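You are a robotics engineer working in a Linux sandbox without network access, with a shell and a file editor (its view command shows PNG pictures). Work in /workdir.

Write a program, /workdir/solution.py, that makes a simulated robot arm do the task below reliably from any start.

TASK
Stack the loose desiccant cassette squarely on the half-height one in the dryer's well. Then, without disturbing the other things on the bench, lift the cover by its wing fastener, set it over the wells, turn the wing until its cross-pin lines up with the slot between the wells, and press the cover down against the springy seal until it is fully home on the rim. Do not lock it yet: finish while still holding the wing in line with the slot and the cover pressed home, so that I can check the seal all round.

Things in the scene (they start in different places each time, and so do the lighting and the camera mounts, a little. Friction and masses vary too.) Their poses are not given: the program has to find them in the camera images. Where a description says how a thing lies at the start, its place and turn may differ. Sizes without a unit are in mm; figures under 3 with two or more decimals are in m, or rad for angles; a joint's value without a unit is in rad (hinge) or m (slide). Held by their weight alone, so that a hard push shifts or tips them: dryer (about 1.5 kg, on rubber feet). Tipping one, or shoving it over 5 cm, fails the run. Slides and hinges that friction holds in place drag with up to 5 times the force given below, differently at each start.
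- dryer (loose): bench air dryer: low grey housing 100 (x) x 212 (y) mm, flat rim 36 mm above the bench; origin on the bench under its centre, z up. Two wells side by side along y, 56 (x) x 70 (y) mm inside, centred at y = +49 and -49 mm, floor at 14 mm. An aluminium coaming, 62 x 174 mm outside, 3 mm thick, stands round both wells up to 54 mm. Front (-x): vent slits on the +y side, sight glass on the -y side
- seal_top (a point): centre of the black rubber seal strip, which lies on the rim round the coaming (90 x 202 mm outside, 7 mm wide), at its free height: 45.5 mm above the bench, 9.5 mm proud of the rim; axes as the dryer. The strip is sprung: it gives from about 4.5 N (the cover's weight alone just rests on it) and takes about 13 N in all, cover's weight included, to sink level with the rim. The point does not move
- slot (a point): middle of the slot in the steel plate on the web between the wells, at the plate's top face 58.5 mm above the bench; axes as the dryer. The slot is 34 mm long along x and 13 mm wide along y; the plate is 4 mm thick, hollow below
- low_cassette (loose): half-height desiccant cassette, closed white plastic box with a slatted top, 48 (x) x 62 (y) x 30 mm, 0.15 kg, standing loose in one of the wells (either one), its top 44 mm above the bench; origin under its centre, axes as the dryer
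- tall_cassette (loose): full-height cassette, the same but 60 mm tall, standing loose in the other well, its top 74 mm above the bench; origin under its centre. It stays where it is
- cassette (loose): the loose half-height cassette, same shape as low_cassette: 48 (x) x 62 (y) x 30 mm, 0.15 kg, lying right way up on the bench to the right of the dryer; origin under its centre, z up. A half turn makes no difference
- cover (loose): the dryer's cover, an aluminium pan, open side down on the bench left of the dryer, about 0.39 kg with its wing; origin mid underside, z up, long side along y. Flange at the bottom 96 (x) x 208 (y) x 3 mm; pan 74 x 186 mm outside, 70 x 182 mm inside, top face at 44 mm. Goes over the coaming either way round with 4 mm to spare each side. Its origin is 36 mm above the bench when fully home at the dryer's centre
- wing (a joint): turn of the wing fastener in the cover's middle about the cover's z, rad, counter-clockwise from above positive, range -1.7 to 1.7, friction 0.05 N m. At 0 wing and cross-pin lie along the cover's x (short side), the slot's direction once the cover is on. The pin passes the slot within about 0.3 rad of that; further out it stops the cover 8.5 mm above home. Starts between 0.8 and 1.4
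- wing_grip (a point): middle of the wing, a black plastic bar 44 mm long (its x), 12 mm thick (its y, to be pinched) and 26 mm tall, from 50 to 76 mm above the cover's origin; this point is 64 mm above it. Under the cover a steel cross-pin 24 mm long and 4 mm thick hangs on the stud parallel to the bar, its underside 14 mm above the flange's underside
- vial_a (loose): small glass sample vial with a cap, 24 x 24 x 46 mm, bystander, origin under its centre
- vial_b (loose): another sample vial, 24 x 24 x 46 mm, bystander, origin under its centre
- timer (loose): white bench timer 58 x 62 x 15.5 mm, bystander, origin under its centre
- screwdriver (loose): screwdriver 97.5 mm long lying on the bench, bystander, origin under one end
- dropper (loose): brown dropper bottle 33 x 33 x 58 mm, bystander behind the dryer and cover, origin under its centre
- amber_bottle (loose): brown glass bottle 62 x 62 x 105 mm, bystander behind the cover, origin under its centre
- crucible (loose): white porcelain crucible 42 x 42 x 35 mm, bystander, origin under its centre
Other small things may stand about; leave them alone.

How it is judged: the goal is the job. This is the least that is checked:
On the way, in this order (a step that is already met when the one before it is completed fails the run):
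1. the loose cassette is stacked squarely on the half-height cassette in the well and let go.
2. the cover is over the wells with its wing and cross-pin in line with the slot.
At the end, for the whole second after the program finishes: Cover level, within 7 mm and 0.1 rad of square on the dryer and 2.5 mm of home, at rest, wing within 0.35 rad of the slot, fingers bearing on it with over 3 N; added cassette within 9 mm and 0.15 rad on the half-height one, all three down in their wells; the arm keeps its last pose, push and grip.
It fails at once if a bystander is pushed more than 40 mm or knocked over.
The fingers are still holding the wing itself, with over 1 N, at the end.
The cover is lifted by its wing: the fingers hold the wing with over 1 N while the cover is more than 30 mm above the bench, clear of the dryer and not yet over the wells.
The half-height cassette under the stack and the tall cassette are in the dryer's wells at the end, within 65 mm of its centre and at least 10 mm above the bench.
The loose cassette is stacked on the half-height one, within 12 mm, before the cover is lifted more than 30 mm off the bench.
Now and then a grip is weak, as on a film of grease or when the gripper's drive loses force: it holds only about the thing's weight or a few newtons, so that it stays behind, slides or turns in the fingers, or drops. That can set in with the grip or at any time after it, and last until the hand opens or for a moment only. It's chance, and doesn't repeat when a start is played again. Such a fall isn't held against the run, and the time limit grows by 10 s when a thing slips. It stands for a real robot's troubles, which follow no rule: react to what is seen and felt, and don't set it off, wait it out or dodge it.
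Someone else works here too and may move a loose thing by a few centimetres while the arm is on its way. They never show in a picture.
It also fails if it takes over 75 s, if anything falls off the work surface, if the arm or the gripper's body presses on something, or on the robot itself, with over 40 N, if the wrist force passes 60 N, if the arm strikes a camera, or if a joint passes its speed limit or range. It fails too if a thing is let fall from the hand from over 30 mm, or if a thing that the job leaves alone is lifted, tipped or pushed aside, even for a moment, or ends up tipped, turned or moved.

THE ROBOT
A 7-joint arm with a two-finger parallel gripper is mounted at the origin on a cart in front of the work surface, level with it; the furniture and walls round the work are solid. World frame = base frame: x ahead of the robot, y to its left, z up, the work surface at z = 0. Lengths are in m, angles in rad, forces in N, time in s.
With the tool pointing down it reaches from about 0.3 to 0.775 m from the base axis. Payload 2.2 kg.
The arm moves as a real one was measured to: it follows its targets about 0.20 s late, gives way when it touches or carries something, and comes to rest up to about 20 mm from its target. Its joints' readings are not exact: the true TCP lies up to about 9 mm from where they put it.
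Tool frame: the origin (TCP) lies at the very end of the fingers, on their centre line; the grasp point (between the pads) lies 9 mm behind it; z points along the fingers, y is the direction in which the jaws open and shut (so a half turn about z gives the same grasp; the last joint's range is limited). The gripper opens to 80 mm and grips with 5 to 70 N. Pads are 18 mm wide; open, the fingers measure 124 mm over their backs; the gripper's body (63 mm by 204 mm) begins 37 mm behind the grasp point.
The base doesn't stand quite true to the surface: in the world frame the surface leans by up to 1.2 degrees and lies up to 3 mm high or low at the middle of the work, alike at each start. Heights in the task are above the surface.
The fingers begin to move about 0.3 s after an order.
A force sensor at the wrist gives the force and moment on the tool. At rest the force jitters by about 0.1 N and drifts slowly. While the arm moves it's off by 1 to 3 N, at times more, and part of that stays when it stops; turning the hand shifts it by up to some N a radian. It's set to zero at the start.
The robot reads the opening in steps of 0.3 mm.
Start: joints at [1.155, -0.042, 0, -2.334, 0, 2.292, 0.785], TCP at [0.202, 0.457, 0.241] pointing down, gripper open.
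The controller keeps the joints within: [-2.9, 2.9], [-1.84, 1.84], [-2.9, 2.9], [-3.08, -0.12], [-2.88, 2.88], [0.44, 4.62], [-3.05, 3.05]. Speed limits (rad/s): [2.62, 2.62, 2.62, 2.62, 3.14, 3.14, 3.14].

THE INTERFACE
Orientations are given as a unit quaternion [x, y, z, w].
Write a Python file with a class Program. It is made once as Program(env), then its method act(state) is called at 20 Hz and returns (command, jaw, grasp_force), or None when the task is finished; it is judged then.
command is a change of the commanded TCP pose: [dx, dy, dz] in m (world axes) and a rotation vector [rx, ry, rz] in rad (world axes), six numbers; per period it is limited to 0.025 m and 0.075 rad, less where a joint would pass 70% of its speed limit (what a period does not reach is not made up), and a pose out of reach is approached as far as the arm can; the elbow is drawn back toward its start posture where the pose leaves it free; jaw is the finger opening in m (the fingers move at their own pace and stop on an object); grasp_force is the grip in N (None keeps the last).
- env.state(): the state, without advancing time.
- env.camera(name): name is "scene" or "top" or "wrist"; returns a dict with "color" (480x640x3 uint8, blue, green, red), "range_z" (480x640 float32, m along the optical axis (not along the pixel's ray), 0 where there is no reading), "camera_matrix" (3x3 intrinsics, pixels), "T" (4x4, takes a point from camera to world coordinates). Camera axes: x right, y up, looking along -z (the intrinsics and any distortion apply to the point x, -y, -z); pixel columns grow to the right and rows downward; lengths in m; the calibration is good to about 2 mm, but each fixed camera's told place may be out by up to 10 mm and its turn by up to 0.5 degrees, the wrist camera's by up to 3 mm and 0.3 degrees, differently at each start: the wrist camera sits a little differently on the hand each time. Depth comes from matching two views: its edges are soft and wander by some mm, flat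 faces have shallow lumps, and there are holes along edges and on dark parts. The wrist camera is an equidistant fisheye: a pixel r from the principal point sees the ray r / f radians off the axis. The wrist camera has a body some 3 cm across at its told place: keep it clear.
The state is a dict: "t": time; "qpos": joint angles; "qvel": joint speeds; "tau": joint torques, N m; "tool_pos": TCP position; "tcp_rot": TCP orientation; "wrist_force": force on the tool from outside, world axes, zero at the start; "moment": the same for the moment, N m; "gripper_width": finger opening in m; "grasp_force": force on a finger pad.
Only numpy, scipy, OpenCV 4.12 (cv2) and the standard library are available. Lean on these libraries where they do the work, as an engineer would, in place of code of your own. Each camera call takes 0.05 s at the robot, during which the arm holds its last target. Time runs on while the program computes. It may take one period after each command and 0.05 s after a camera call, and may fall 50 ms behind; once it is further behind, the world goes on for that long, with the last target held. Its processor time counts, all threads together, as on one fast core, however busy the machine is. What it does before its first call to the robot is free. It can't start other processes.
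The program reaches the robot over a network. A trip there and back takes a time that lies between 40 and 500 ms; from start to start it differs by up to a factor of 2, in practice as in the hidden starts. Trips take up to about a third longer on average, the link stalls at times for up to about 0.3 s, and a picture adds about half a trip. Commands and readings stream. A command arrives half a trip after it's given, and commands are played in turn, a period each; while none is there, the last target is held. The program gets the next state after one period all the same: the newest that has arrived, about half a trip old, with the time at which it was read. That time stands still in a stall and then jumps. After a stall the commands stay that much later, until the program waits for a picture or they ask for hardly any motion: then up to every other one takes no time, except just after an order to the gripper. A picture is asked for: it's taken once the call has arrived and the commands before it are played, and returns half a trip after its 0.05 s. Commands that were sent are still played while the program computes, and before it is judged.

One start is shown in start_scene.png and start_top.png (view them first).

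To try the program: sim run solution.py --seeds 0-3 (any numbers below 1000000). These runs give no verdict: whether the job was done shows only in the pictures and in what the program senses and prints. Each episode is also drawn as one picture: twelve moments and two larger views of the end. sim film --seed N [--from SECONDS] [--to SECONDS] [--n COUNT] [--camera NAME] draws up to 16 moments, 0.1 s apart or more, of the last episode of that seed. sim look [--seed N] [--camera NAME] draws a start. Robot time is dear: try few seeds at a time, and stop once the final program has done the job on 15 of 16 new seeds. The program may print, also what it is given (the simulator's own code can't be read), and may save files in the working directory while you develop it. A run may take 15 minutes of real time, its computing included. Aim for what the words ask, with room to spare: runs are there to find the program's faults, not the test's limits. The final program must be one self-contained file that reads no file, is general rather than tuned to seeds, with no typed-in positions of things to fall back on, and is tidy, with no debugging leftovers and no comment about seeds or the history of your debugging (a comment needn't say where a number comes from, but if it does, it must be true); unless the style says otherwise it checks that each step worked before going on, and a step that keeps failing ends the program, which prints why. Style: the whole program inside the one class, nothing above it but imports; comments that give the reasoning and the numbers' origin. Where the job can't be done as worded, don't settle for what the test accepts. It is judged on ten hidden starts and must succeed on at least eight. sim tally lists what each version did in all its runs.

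View /workdir/start_scene.png

View /workdir/start_top.png

```bash
cd /workdir; ls -la; sim --help; sim run --help; sim look --help; sim film --help; nproc; python3 -V; python3 -c "import matplotlib"
```

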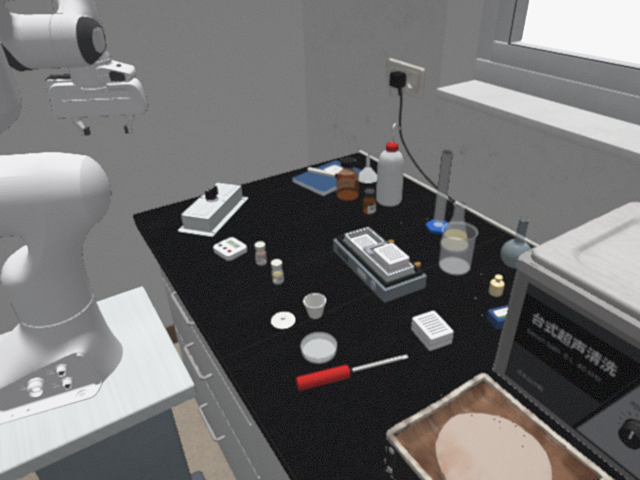

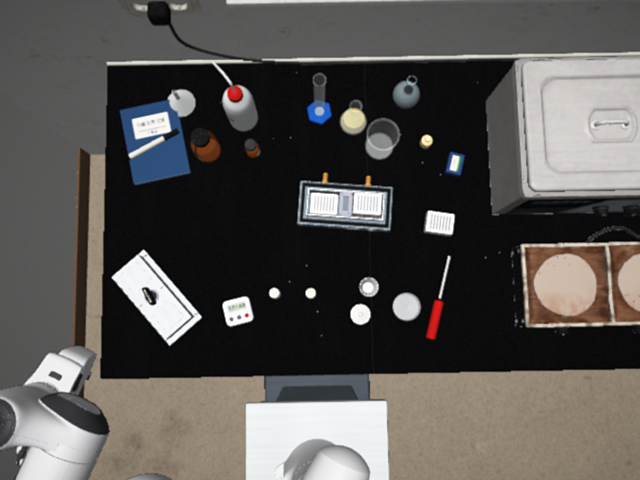

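```text
total 908
drwxr-xr-x  3 agent agent   4096 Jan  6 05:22 .
drwxr-xr-x 23 root  root    4096 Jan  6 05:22 ..
drwxr-xr-x  2 agent agent   4096 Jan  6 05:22 pics
-rw-r--r--  1 agent agent 499825 Jan  1  1970 start_scene.png
-rw-r--r--  1 agent agent 410218 Jan  1  1970 start_top.png
usage: sim [-h] {run,look,film,tally} ...

positional arguments:
  {run,look,film,tally}

options:
  -h, --help            show this help message and exit
usage: sim run [-h] [--seeds SEEDS] [--film] program

positional arguments:
  program

options:
  -h, --help     show this help message and exit
  --seeds SEEDS
  --film
usage: sim look [-h] [--seed SEED] [--camera CAMERA]

options:
  -h, --help       show this help message and exit
  --seed SEED
  --camera CAMERA
usage: sim film [-h] [--seed SEED] [--from START] [--to STOP] [--n N]
                [--camera CAMERA]

options:
  -h, --help       show this help message and exit
  --seed SEED
  --from START
  --to STOP
  --n N
  --camera CAMERA
4
Python 3.13.15
Traceback (most recent call last):
  File "<string>", line 1, in <module>
    import matplotlib
ModuleNotFoundError: No module named 'matplotlib'
```

```bash
cd /workdir; mkdir -p dev data; cat > dev/cap.py <<'E'
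import numpy as np, pickle, time, os
class Program:
    def __init__(s, env):
        s.env=env
        st=env.state(); print(st)
        d={'state':st}
        for n in ('top','scene','wrist'):
            d[n]=env.camera(n); print(n, env.state()['t'])
        k=len([f for f in os.listdir('/workdir/data') if f.startswith('s')])
        pickle.dump(d,open(f'/workdir/data/s{k}_{os.getpid()}.pkl','wb'))
        for n in ('top','scene','wrist'): print(n,d[n].keys(),d[n]['camera_matrix'].round(1).tolist(),d[n]['T'].round(3).tolist())
    def act(s,st): return None
E
sim run dev/cap.py --seeds 0-5; ls data pics
```

```text
seed 0: ran (2.21 s)
  peaks (forces smoothed over 0.04 s; joint_speed as a share of its limit): {'wrist_N': 0.03, 'joint_speed': 0.0}
  printed:
    {'t': 0.0, 'qpos': array([ 1.15489803e+00, -3.92806104e-02,  9.92207270e-05, -2.33806829e+00,
           -2.11954013e-07,  2.29176740e+00,  7.85403967e-01]), 'qvel': array([-0.00265086, -0.0012917 , -0.00212328, -0.0004286 ,  0.00133913,
            0.00407   ,  0.00030432]), 'tau': array([ 3.72427649e-02, -2.71081751e+01,  2.21962977e-02,  2.16324670e+01,
            4.69405456e-01,  2.57519350e+00,  2.96196788e-02]), 'tool_pos': array([0.20116915, 0.45560356, 0.2382683 ]), 'tcp_rot': array([ 0.83782757,  0.54592366, -0.00293978,  0.001918  ]), 'wrist_force': array([0., 0., 0.]), 'moment': array([-0.00199069, -0.00128765, -0.00299431]), 'grasp_force': 0.0, 'gripper_width': 0.080441}
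    top 0.2
    scene 0.5417
    wrist 0.825
    top dict_keys(['color', 'range_z', 'camera_matrix', 'T']) [[599.4, 0.0, 317.6], [0.0, 599.4, 245.7], [0.0, 0.0, 1.0]] [[-0.0, 0.992, -0.125, 0.352], [-1.0, 0.002, 0.019, 0.031], [0.019, 0.125, 0.992, 1.376], [0.0, 0.0, 0.0, 1.0]]
    scene dict_keys(['color', 'range_z', 'camera_matrix', 'T']) [[485.6, 0.0, 324.2], [0.0, 485.6, 240.1], [0.0, 0.0, 1.0]] [[0.842, 0.307, -0.444, 0.038], [-0.539, 0.439, -0.719, -0.755], [-0.026, 0.844, 0.535, 0.619], [0.0, 0.0, 0.0, 1.0]]
    wrist dict_keys(['color', 'range_z', 'camera_matrix', 'T']) [[408.1, 0.0, 316.4], [0.0, 408.1, 243.5], [0.0, 0.0, 1.0]] [[0.915, 0.373, 0.156, 0.241], [-0.404, 0.844, 0.353, 0.53], [-0.0, -0.386, 0.923, 0.33], [0.0, 0.0, 0.0, 1.0]]
seed 1: ran (2.16 s)
  peaks (forces smoothed over 0.04 s; joint_speed as a share of its limit): {'wrist_N': 0.03, 'joint_speed': 0.0}
  printed:
    {'t': 0.0, 'qpos': array([ 1.15490052e+00, -3.92783256e-02,  9.57439160e-05, -2.33807078e+00,
            4.92308305e-07,  2.29177400e+00,  7.85399039e-01]), 'qvel': array([-0.00225616, -0.00028931,  0.00302634,  0.00190642,  0.00167794,
            0.0020212 ,  0.00107761]), 'tau': array([ 3.84554121e-02, -2.70991519e+01,  2.65341012e-02,  2.16432082e+01,
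            4.77443249e-01,  2.57865906e+00,  2.94783990e-02]), 'tool_pos': array([0.2011696 , 0.45560359, 0.23826667]), 'tcp_rot': array([ 0.83782662,  0.54592512, -0.00293921,  0.00191721]), 'wrist_force': array([0., 0., 0.]), 'moment': array([ 0.00295481, -0.00676048,  0.00200016]), 'grasp_force': 0.0, 'gripper_width': 0.080441}
    top 0.2083
    scene 0.475
    wrist 0.775
    top dict_keys(['color', 'range_z', 'camera_matrix', 'T']) [[599.4, 0.0, 317.6], [0.0, 599.4, 245.7], [0.0, 0.0, 1.0]] [[-0.019, 0.995, -0.101, 0.347], [-1.0, -0.017, 0.021, 0.022], [0.019, 0.101, 0.995, 1.369], [0.0, 0.0, 0.0, 1.0]]
    scene dict_keys(['color', 'range_z', 'camera_matrix', 'T']) [[485.6, 0.0, 324.2], [0.0, 485.6, 240.1], [0.0, 0.0, 1.0]] [[0.843, 0.285, -0.455, 0.056], [-0.537, 0.451, -0.712, -0.735], [0.002, 0.846, 0.534, 0.617], [0.0, 0.0, 0.0, 1.0]]
    wrist dict_keys(['color', 'range_z', 'camera_matrix', 'T']) [[408.1, 0.0, 316.4], [0.0, 408.1, 243.5], [0.0, 0.0, 1.0]] [[0.915, 0.373, 0.156, 0.241], [-0.404, 0.844, 0.353, 0.53], [-0.0, -0.386, 0.923, 0.33], [0.0, 0.0, 0.0, 1.0]]
seed 2: ran (2.14 s)
  peaks (forces smoothed over 0.04 s; joint_speed as a share of its limit): {'wrist_N': 0.03, 'joint_speed': 0.0}
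  printed:
    {'t': 0.0, 'qpos': array([ 1.15490388e+00, -3.92782403e-02,  9.73473593e-05, -2.33806853e+00,
           -2.22009466e-06,  2.29177600e+00,  7.85400700e-01]), 'qvel': array([ 0.00173084,  0.00078762,  0.00172965, -0.00239636,  0.00134474,
            0.00064397,  0.00024326]), 'tau': array([ 3.70799821e-02, -2.71074342e+01,  1.30481462e-02,  2.16323686e+01,
            4.71877471e-01,  2.57580590e+00,  1.98596114e-02]), 'tool_pos': array([0.20116816, 0.45560571, 0.23826776]), 'tcp_rot': array([ 0.83782524,  0.54592726, -0.00293688,  0.00191696]), 'wrist_force': array([0., 0., 0.]), 'moment': array([ 0.00074416,  0.00388233, -0.00211446]), 'grasp_force': 0.0, 'gripper_width': 0.080441}
    top 0.2583
    scene 0.4833
    wrist 0.7667
    top dict_keys(['color', 'range_z', 'camera_matrix', 'T']) [[599.4, 0.0, 317.6], [0.0, 599.4, 245.7], [0.0, 0.0, 1.0]] [[-0.03, 0.992, -0.123, 0.337], [-1.0, -0.028, 0.013, 0.013], [0.01, 0.124, 0.992, 1.402], [0.0, 0.0, 0.0, 1.0]]
    scene dict_keys(['color', 'range_z', 'camera_matrix', 'T']) [[485.6, 0.0, 324.2], [0.0, 485.6, 240.1], [0.0, 0.0, 1.0]] [[0.848, 0.282, -0.45, 0.032], [-0.531, 0.462, -0.711, -0.752], [0.007, 0.841, 0.541, 0.623], [0.0, 0.0, 0.0, 1.0]]
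    wrist dict_keys(['color', 'range_z', 'camera_matrix', 'T']) [[408.1, 0.0, 316.4], [0.0, 408.1, 243.5], [0.0, 0.0, 1.0]] [[0.915, 0.373, 0.156, 0.241], [-0.404, 0.844, 0.353, 0.53], [-0.0, -0.386, 0.923, 0.33], [0.0, 0.0, 0.0, 1.0]]
seed 3: ran (2.64 s)
  peaks (forces smoothed over 0.04 s; joint_speed as a share of its limit): {'wrist_N': 0.03, 'joint_speed': 0.0}
  printed:
    {'t': 0.0, 'qpos': array([ 1.15490146e+00, -3.92786889e-02,  9.48572935e-05, -2.33806881e+00,
            3.84771925e-06,  2.29177268e+00,  7.85401486e-01]), 'qvel': array([ 3.21927919e-04,  1.32032471e-03, -4.20555733e-04, -1.76791724e-03,
            3.70653842e-05, -1.66990112e-03, -1.08729725e-04]), 'tau': array([ 4.62409290e-02, -2.71035809e+01,  1.77590836e-02,  2.16241281e+01,
            4.71642883e-01,  2.58104322e+00,  3.13615891e-02]), 'tool_pos': array([0.20116947, 0.45560426, 0.23826758]), 'tcp_rot': array([ 0.83782788,  0.54592319, -0.00293947,  0.00191587]), 'wrist_force': array([0., 0., 0.]), 'moment': array([-0.00196656, -0.00273387, -0.00418056]), 'grasp_force': 0.0, 'gripper_width': 0.080441}
    top 0.3083
    scene 0.7333
    wrist 1.2167
    top dict_keys(['color', 'range_z', 'camera_matrix', 'T']) [[599.4, 0.0, 317.6], [0.0, 599.4, 245.7], [0.0, 0.0, 1.0]] [[-0.012, 0.994, -0.108, 0.352], [-1.0, -0.01, 0.017, 0.013], [0.016, 0.108, 0.994, 1.396], [0.0, 0.0, 0.0, 1.0]]
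    scene dict_keys(['color', 'range_z', 'camera_matrix', 'T']) [[485.6, 0.0, 324.2], [0.0, 485.6, 240.1], [0.0, 0.0, 1.0]] [[0.863, 0.249, -0.439, 0.043], [-0.504, 0.475, -0.721, -0.739], [0.029, 0.844, 0.536, 0.628], [0.0, 0.0, 0.0, 1.0]]
    wrist dict_keys(['color', 'range_z', 'camera_matrix', 'T']) [[408.1, 0.0, 316.4], [0.0, 408.1, 243.5], [0.0, 0.0, 1.0]] [[0.915, 0.373, 0.156, 0.241], [-0.404, 0.844, 0.353, 0.53], [-0.0, -0.386, 0.923, 0.33], [0.0, 0.0, 0.0, 1.0]]
seed 4: ran (2.48 s)
  peaks (forces smoothed over 0.04 s; joint_speed as a share of its limit): {'wrist_N': 0.03, 'joint_speed': 0.0}
  printed:
    {'t': 0.0, 'qpos': array([ 1.15490111e+00, -3.92782207e-02,  9.66433582e-05, -2.33806681e+00,
            1.01236211e-06,  2.29177251e+00,  7.85396076e-01]), 'qvel': array([-0.00073212, -0.00137246, -0.00112705,  0.00020797,  0.00107227,
           -0.00056828, -0.00011573]), 'tau': array([ 4.03181307e-02, -2.71147367e+01,  1.44616966e-02,  2.16340234e+01,
            4.67538096e-01,  2.58768482e+00,  1.76737311e-02]), 'tool_pos': array([0.2011694 , 0.4556051 , 0.23826818]), 'tcp_rot': array([ 0.83782551,  0.54592684, -0.00293831,  0.00191641]), 'wrist_force': array([0., 0., 0.]), 'moment': array([ 0.00776505, -0.00557718,  0.00833877]), 'grasp_force': 0.0, 'gripper_width': 0.080441}
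    top 0.3
    scene 0.6417
    wrist 1.075
    top dict_keys(['color', 'range_z', 'camera_matrix', 'T']) [[599.4, 0.0, 317.6], [0.0, 599.4, 245.7], [0.0, 0.0, 1.0]] [[-0.035, 0.991, -0.128, 0.349], [-0.999, -0.032, 0.025, 0.021], [0.02, 0.129, 0.991, 1.364], [0.0, 0.0, 0.0, 1.0]]
    scene dict_keys(['color', 'range_z', 'camera_matrix', 'T']) [[485.6, 0.0, 324.2], [0.0, 485.6, 240.1], [0.0, 0.0, 1.0]] [[0.844, 0.298, -0.446, 0.048], [-0.536, 0.48, -0.695, -0.729], [0.007, 0.825, 0.565, 0.642], [0.0, 0.0, 0.0, 1.0]]
    wrist dict_keys(['color', 'range_z', 'camera_matrix', 'T']) [[408.1, 0.0, 316.4], [0.0, 408.1, 243.5], [0.0, 0.0, 1.0]] [[0.915, 0.373, 0.156, 0.241], [-0.404, 0.844, 0.353, 0.53], [-0.0, -0.386, 0.923, 0.33], [0.0, 0.0, 0.0, 1.0]]
seed 5: ran (2.76 s)
  peaks (forces smoothed over 0.04 s; joint_speed as a share of its limit): {'wrist_N': 0.03, 'joint_speed': 0.0}
  printed:
    {'t': 0.0, 'qpos': array([ 1.15490165e+00, -3.92808642e-02,  9.59951055e-05, -2.33807261e+00,
            1.48596089e-06,  2.29176938e+00,  7.85395321e-01]), 'qvel': array([-0.00127561, -0.00256645,  0.00093289, -0.00047068,  0.00122681,
           -0.00343184, -0.00168065]), 'tau': array([ 4.40817041e-02, -2.71169283e+01,  2.27316447e-02,  2.16199747e+01,
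            4.65909830e-01,  2.57356499e+00,  3.33019292e-02]), 'tool_pos': array([0.20116826, 0.45560251, 0.23826675]), 'tcp_rot': array([ 0.83782541,  0.54592697, -0.00294105,  0.00191797]), 'wrist_force': array([0., 0., 0.]), 'moment': array([-0.00065624,  0.00175654,  0.00281574]), 'grasp_force': 0.0, 'gripper_width': 0.080441}
    top 0.4667
    scene 0.9
    wrist 1.325
    top dict_keys(['color', 'range_z', 'camera_matrix', 'T']) [[599.4, 0.0, 317.6], [0.0, 599.4, 245.7], [0.0, 0.0, 1.0]] [[-0.023, 0.991, -0.135, 0.324], [-1.0, -0.02, 0.022, 0.02], [0.019, 0.136, 0.991, 1.396], [0.0, 0.0, 0.0, 1.0]]
    scene dict_keys(['color', 'range_z', 'camera_matrix', 'T']) [[485.6, 0.0, 324.2], [0.0, 485.6, 240.1], [0.0, 0.0, 1.0]] [[0.834, 0.293, -0.467, 0.045], [-0.551, 0.432, -0.714, -0.724], [-0.007, 0.853, 0.522, 0.619], [0.0, 0.0, 0.0, 1.0]]
    wrist dict_keys(['color', 'range_z', 'camera_matrix', 'T']) [[408.1, 0.0, 316.4], [0.0, 408.1, 243.5], [0.0, 0.0, 1.0]] [[0.915, 0.373, 0.156, 0.241], [-0.404, 0.844, 0.353, 0.53], [-0.0, -0.386, 0.923, 0.33], [0.0, 0.0, 0.0, 1.0]]
6 run
data:
s0_880.pkl
s1_878.pkl
s2_881.pkl
s3_879.pkl
s4_913.pkl
s5_916.pkl

pics:
```

```bash
cd /workdir; cat > dev/v.py <<'E'
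import numpy as np, pickle, glob, cv2
def cloud(im, fish=False):
    K=im['camera_matrix'];T=im['T'];z=im['range_z'].astype(float)
    v,u=np.mgrid[:480,:640]
    x=(u-K[0,2])/K[0,0];y=(v-K[1,2])/K[1,1]
    if fish:
        r=np.hypot(x,y);k=np.tan(r)/np.maximum(r,1e-9);x=x*k;y=y*k
    P=np.stack([x*z,-y*z,-z],-1)@T[:3,:3].T+T[:3,3]
    P[z==0]=np.nan
    return P
def hcol(P,lo=-.01,hi=.1):
    h=np.nan_to_num((P[...,2]-lo)/(hi-lo)); c=cv2.applyColorMap((np.clip(h,0,1)*255).astype(np.uint8),cv2.COLORMAP_TURBO); c[np.isnan(P[...,2])]=0; return c
if __name__=='__main__':
    D=[pickle.load(open(f,'rb')) for f in sorted(glob.glob('data/s*.pkl'))]
    cv2.imwrite('pics/a.png',np.vstack([np.hstack([d['top']['color'] for d in D[i:i+3]]) for i in (0,3)]))
    d=D[0]
    cv2.imwrite('pics/b.png',np.vstack([np.hstack([d[n]['color'] for n in('top','scene','wrist')]),np.hstack([hcol(cloud(d[n],n=='wrist')) for n in('top','scene','wrist')])]))
E
python3 dev/v.py
```

View /workdir/pics/a.png

View /workdir/pics/b.png

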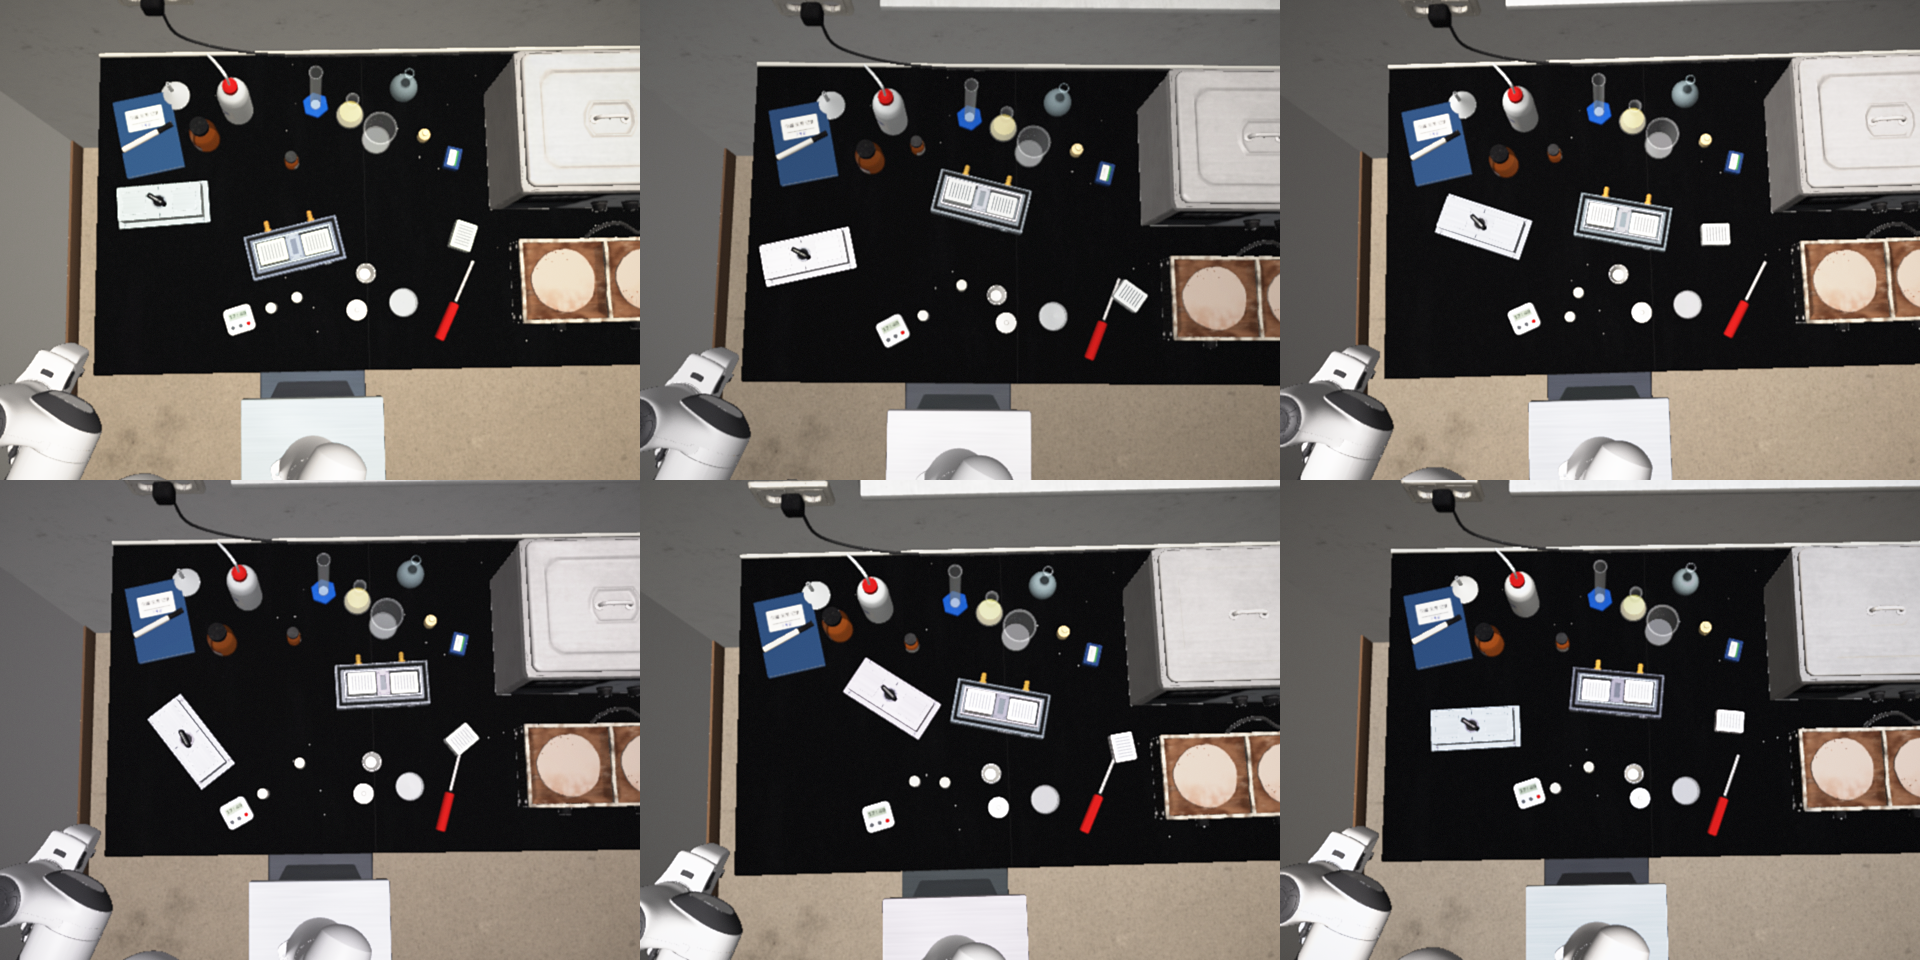

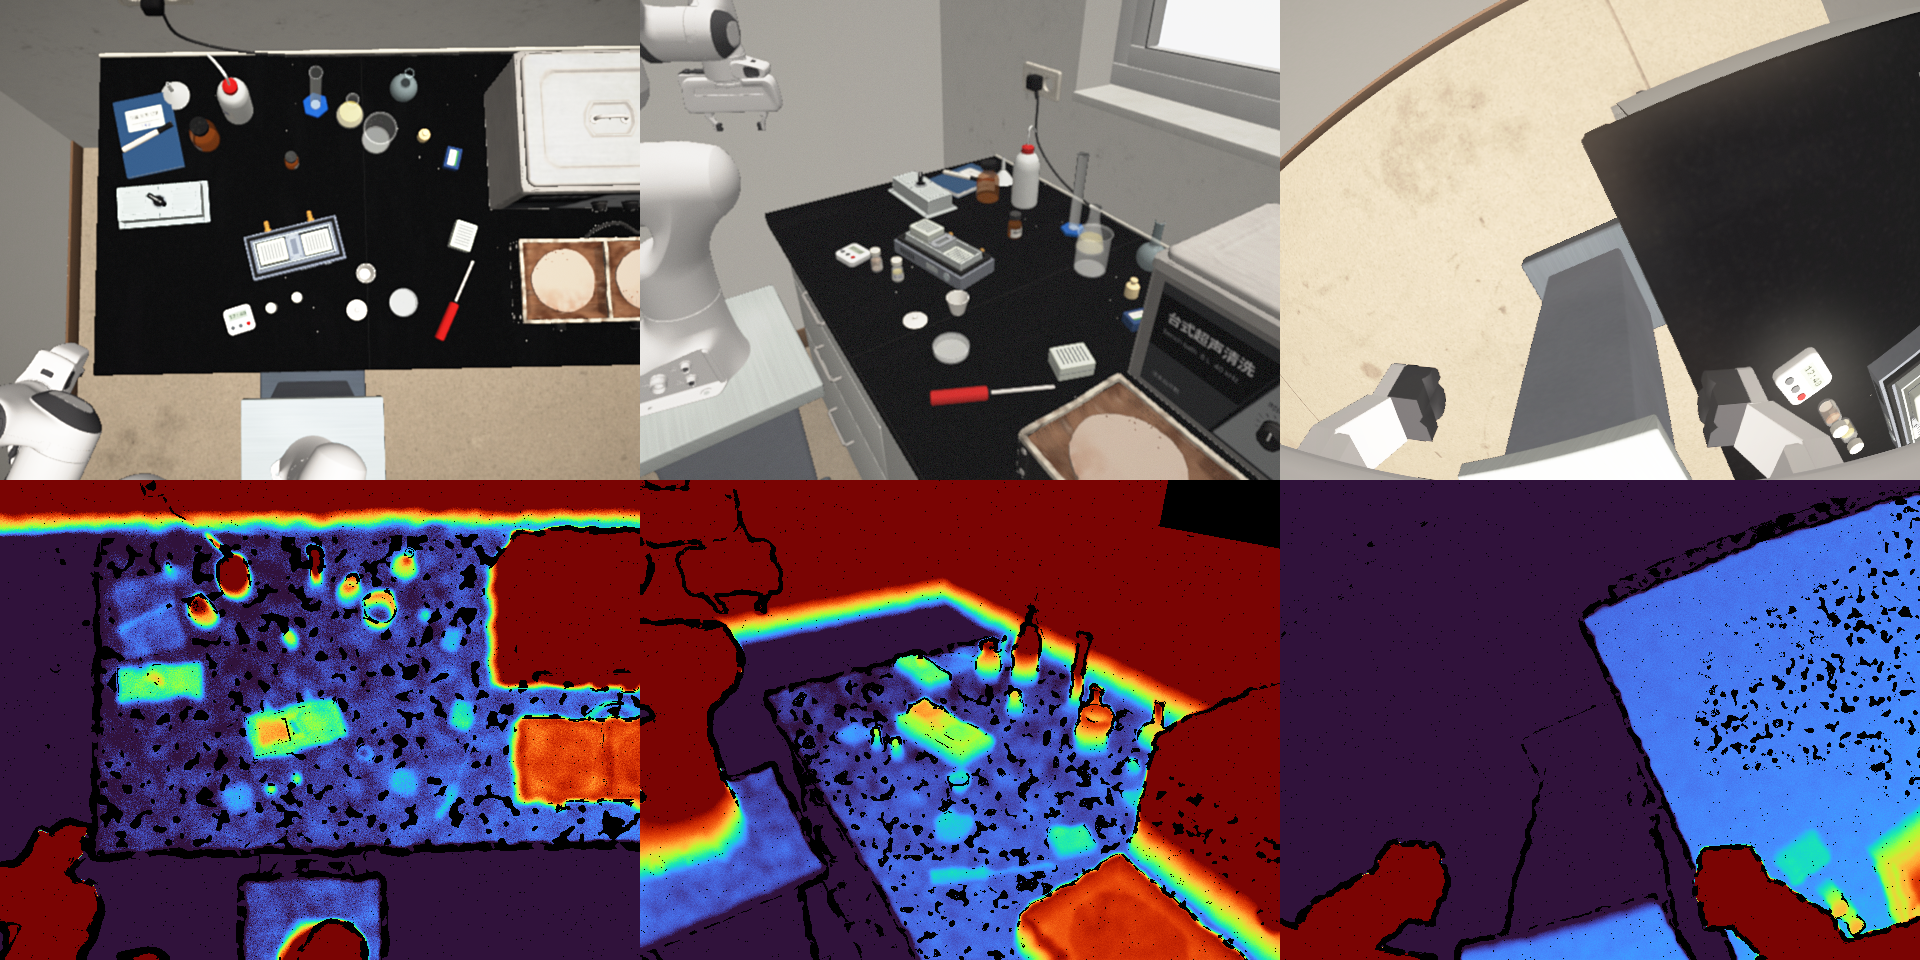

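```bash
cd /workdir; cat > dev/v2.py <<'E'
from v import *
D=[pickle.load(open(f,'rb')) for f in sorted(glob.glob('data/s*.pkl'))]
out=[]
for d in D:
  row=[]
  for n in ('top','scene'):
    im=d[n];P=cloud(im).reshape(-1,3);g=im['color'].max(2).ravel()
    m=(P[:,0]>.3)&(P[:,0]<.8)&(abs(P[:,1])<.45)&(abs(P[:,2])<.03)&(g<50)
    Q=P[m]
    for t in (.02,.008,.005):
        A=np.c_[Q[:,0]-.5,Q[:,1],np.ones(len(Q))];c=np.linalg.lstsq(A,Q[:,2],rcond=None)[0];r=Q[:,2]-A@c;s=r.std();Q=Q[abs(r)<t]
    print(n,c.round(4),round(s,4),np.median(g[m]))
    h=P[:,2]-(c[0]*(P[:,0]-.5)+c[1]*P[:,1]+c[2])
    i=((.9-P[:,0])/.003);j=((.6-P[:,1])/.003);ok=(i>=0)&(i<230)&(j>=0)&(j<400)
    H=np.full((230,400),-1.);np.maximum.at(H,(i[ok].astype(int),j[ok].astype(int)),h[ok])
    col=cv2.applyColorMap((np.clip(H/.15,0,1)*255).astype(np.uint8),cv2.COLORMAP_TURBO);col[H<-.5]=0
    row.append(col)
    if n=='top':
        for nm,(x0,x1,y0,y1) in dict(tray=(.3,.48,-.6,-.47),sonic=(.6,.8,-.6,-.47)).items():
            k=(P[:,0]>x0)&(P[:,0]<x1)&(P[:,1]>y0)&(P[:,1]<y1);print('  ',nm,np.percentile(h[k],[50,95]).round(3))
  out.append(np.hstack(row))
cv2.imwrite('pics/a.png',np.vstack([np.hstack(out[i:i+2]) for i in (0,2,4)]))
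cv2.imwrite('pics/b.png',np.hstack([cv2.resize(D[1]['top']['color'][130:350,100:560],None,fx=3,fy=3,interpolation=cv2.INTER_CUBIC)]))
E
PYTHONPATH=dev python3 dev/v2.py
```

View /workdir/pics/a.png

View /workdir/pics/b.png

```text
Traceback (most recent call last):
  File "/workdir/dev/v2.py", line 1, in <module>
    from v import *
  File "/workdir/dev/v.py", line 1, in <module>
    import numpy as np, pickle, glob, cv2
ModuleNotFoundError: No module named 'cv2'
```

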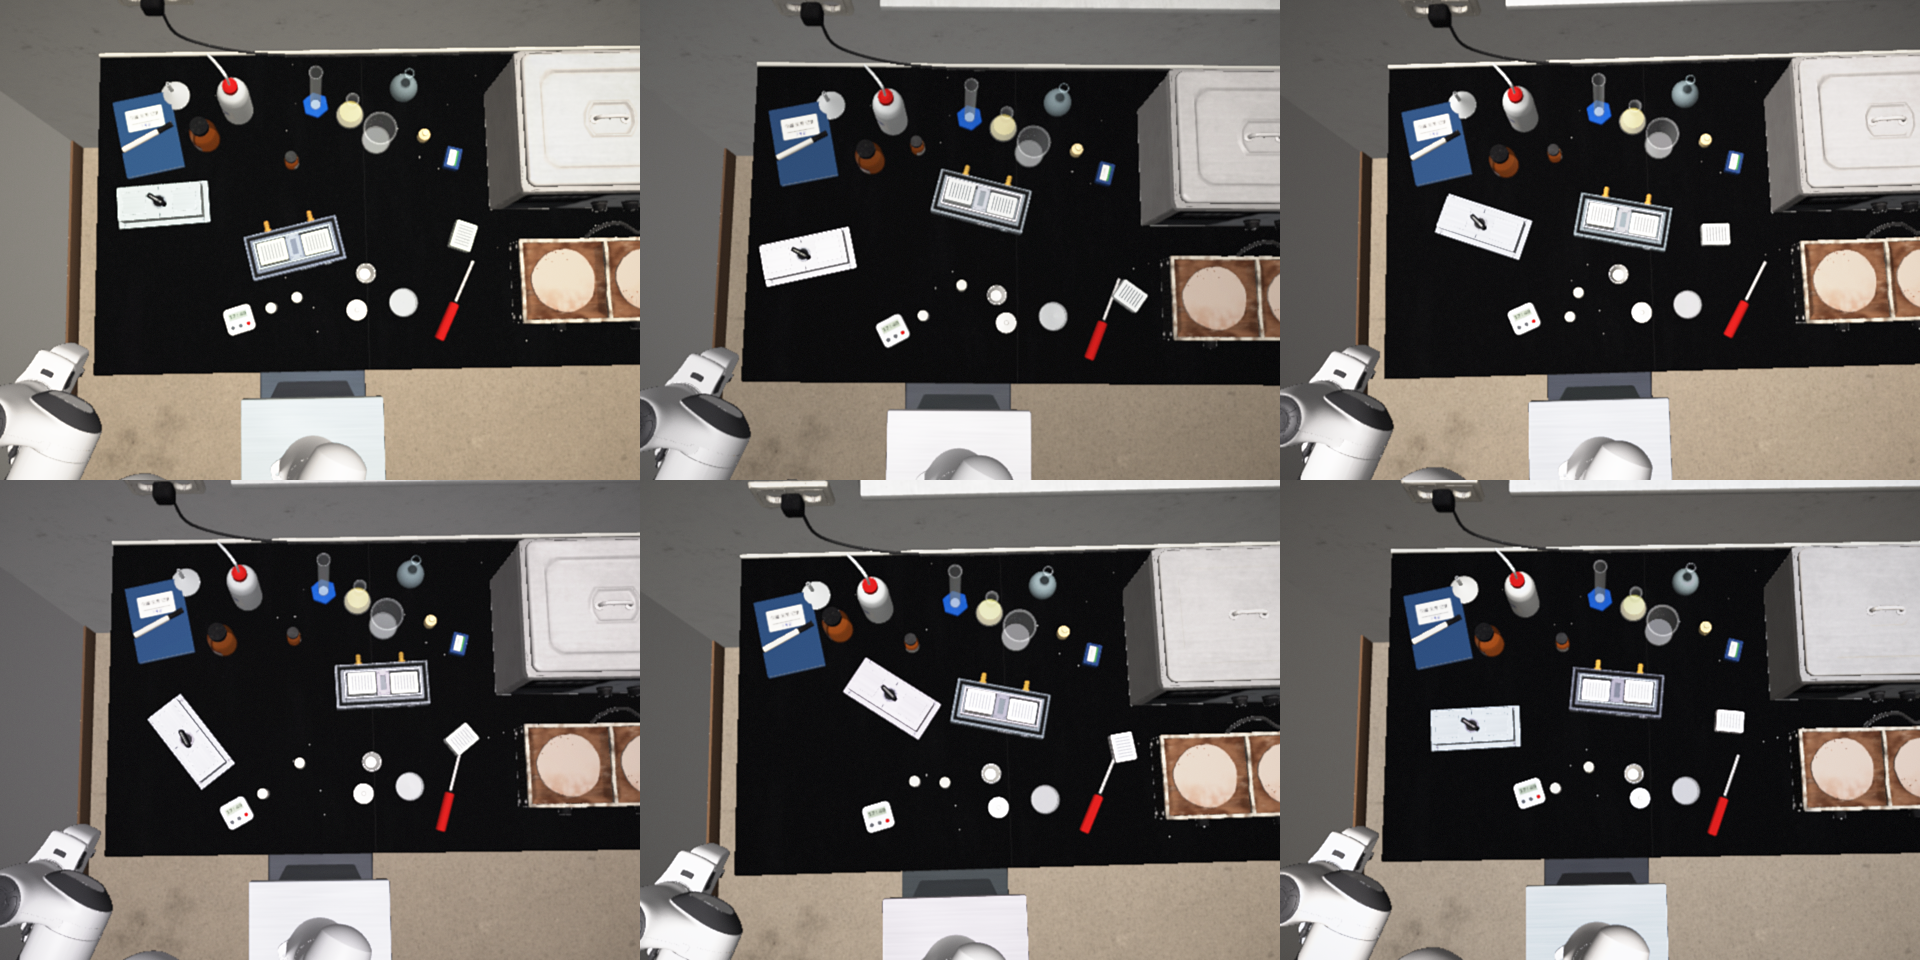

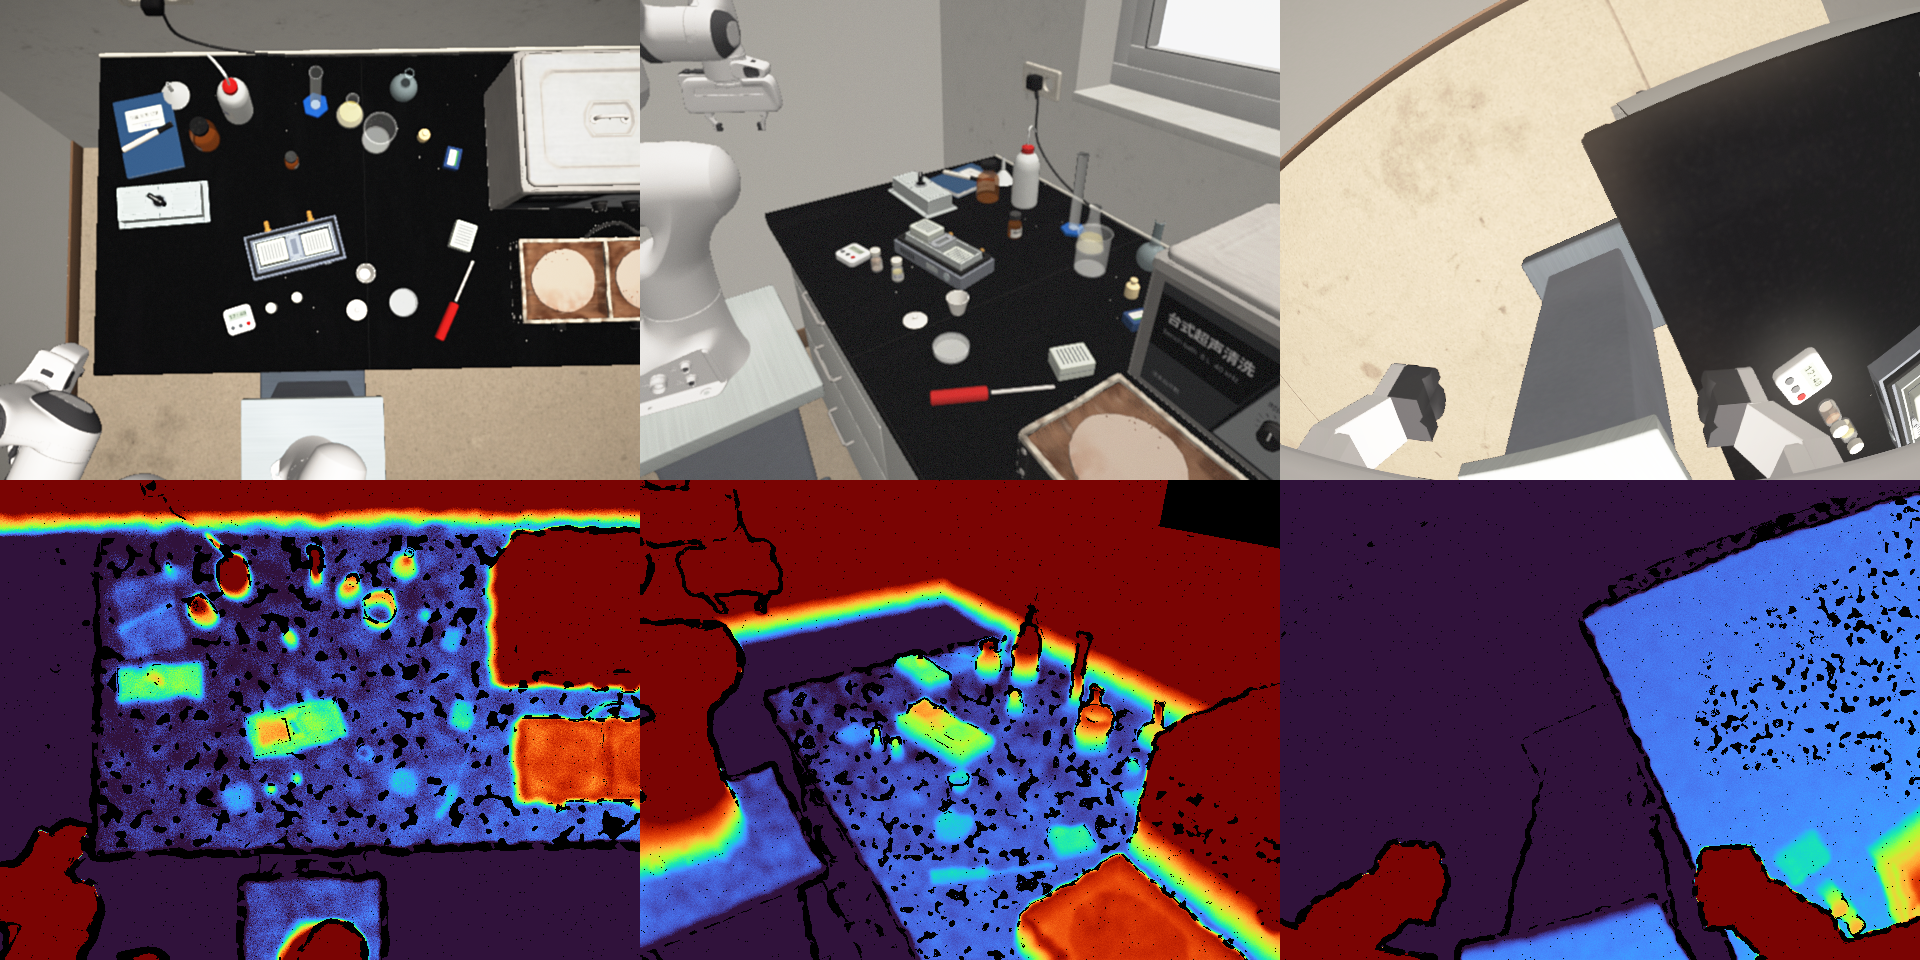

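```bash
cd /workdir; python3 dev/v2.py
```

View /workdir/pics/a.png

```text
top [-0.0081 -0.0105 -0.0045] 0.0034 16.0
   tray [0.081 0.087]
   sonic [0.245 0.25 ]
scene [-0.0024 -0.0144 -0.0019] 0.0024 28.0
top [-0.0066 -0.0158  0.0033] 0.0035 13.0
   tray [0.082 0.089]
   sonic [0.244 0.251]
scene [-0.0082 -0.0095  0.0068] 0.0023 40.0
top [-0.0001 -0.0144  0.0068] 0.0036 15.0
   tray [0.08  0.089]
   sonic [0.244 0.25 ]
scene [-0.0046 -0.0092  0.0002] 0.0026 30.0
top [-0.0088 -0.0239  0.0062] 0.0036 15.0
   tray [0.08  0.086]
   sonic [0.244 0.251]
scene [-0.0031 -0.0207 -0.0038] 0.0024 30.0
top [-0.01   -0.0159 -0.0084] 0.0035 13.0
   tray [0.08  0.086]
   sonic [0.244 0.251]
scene [-0.01   -0.0194  0.0033] 0.0024 37.0
top [-0.0052 -0.0175 -0.0015] 0.0035 13.0
   tray [0.079 0.087]
   sonic [0.243 0.249]
scene [-0.0059 -0.0204  0.0002] 0.0024 24.0
```

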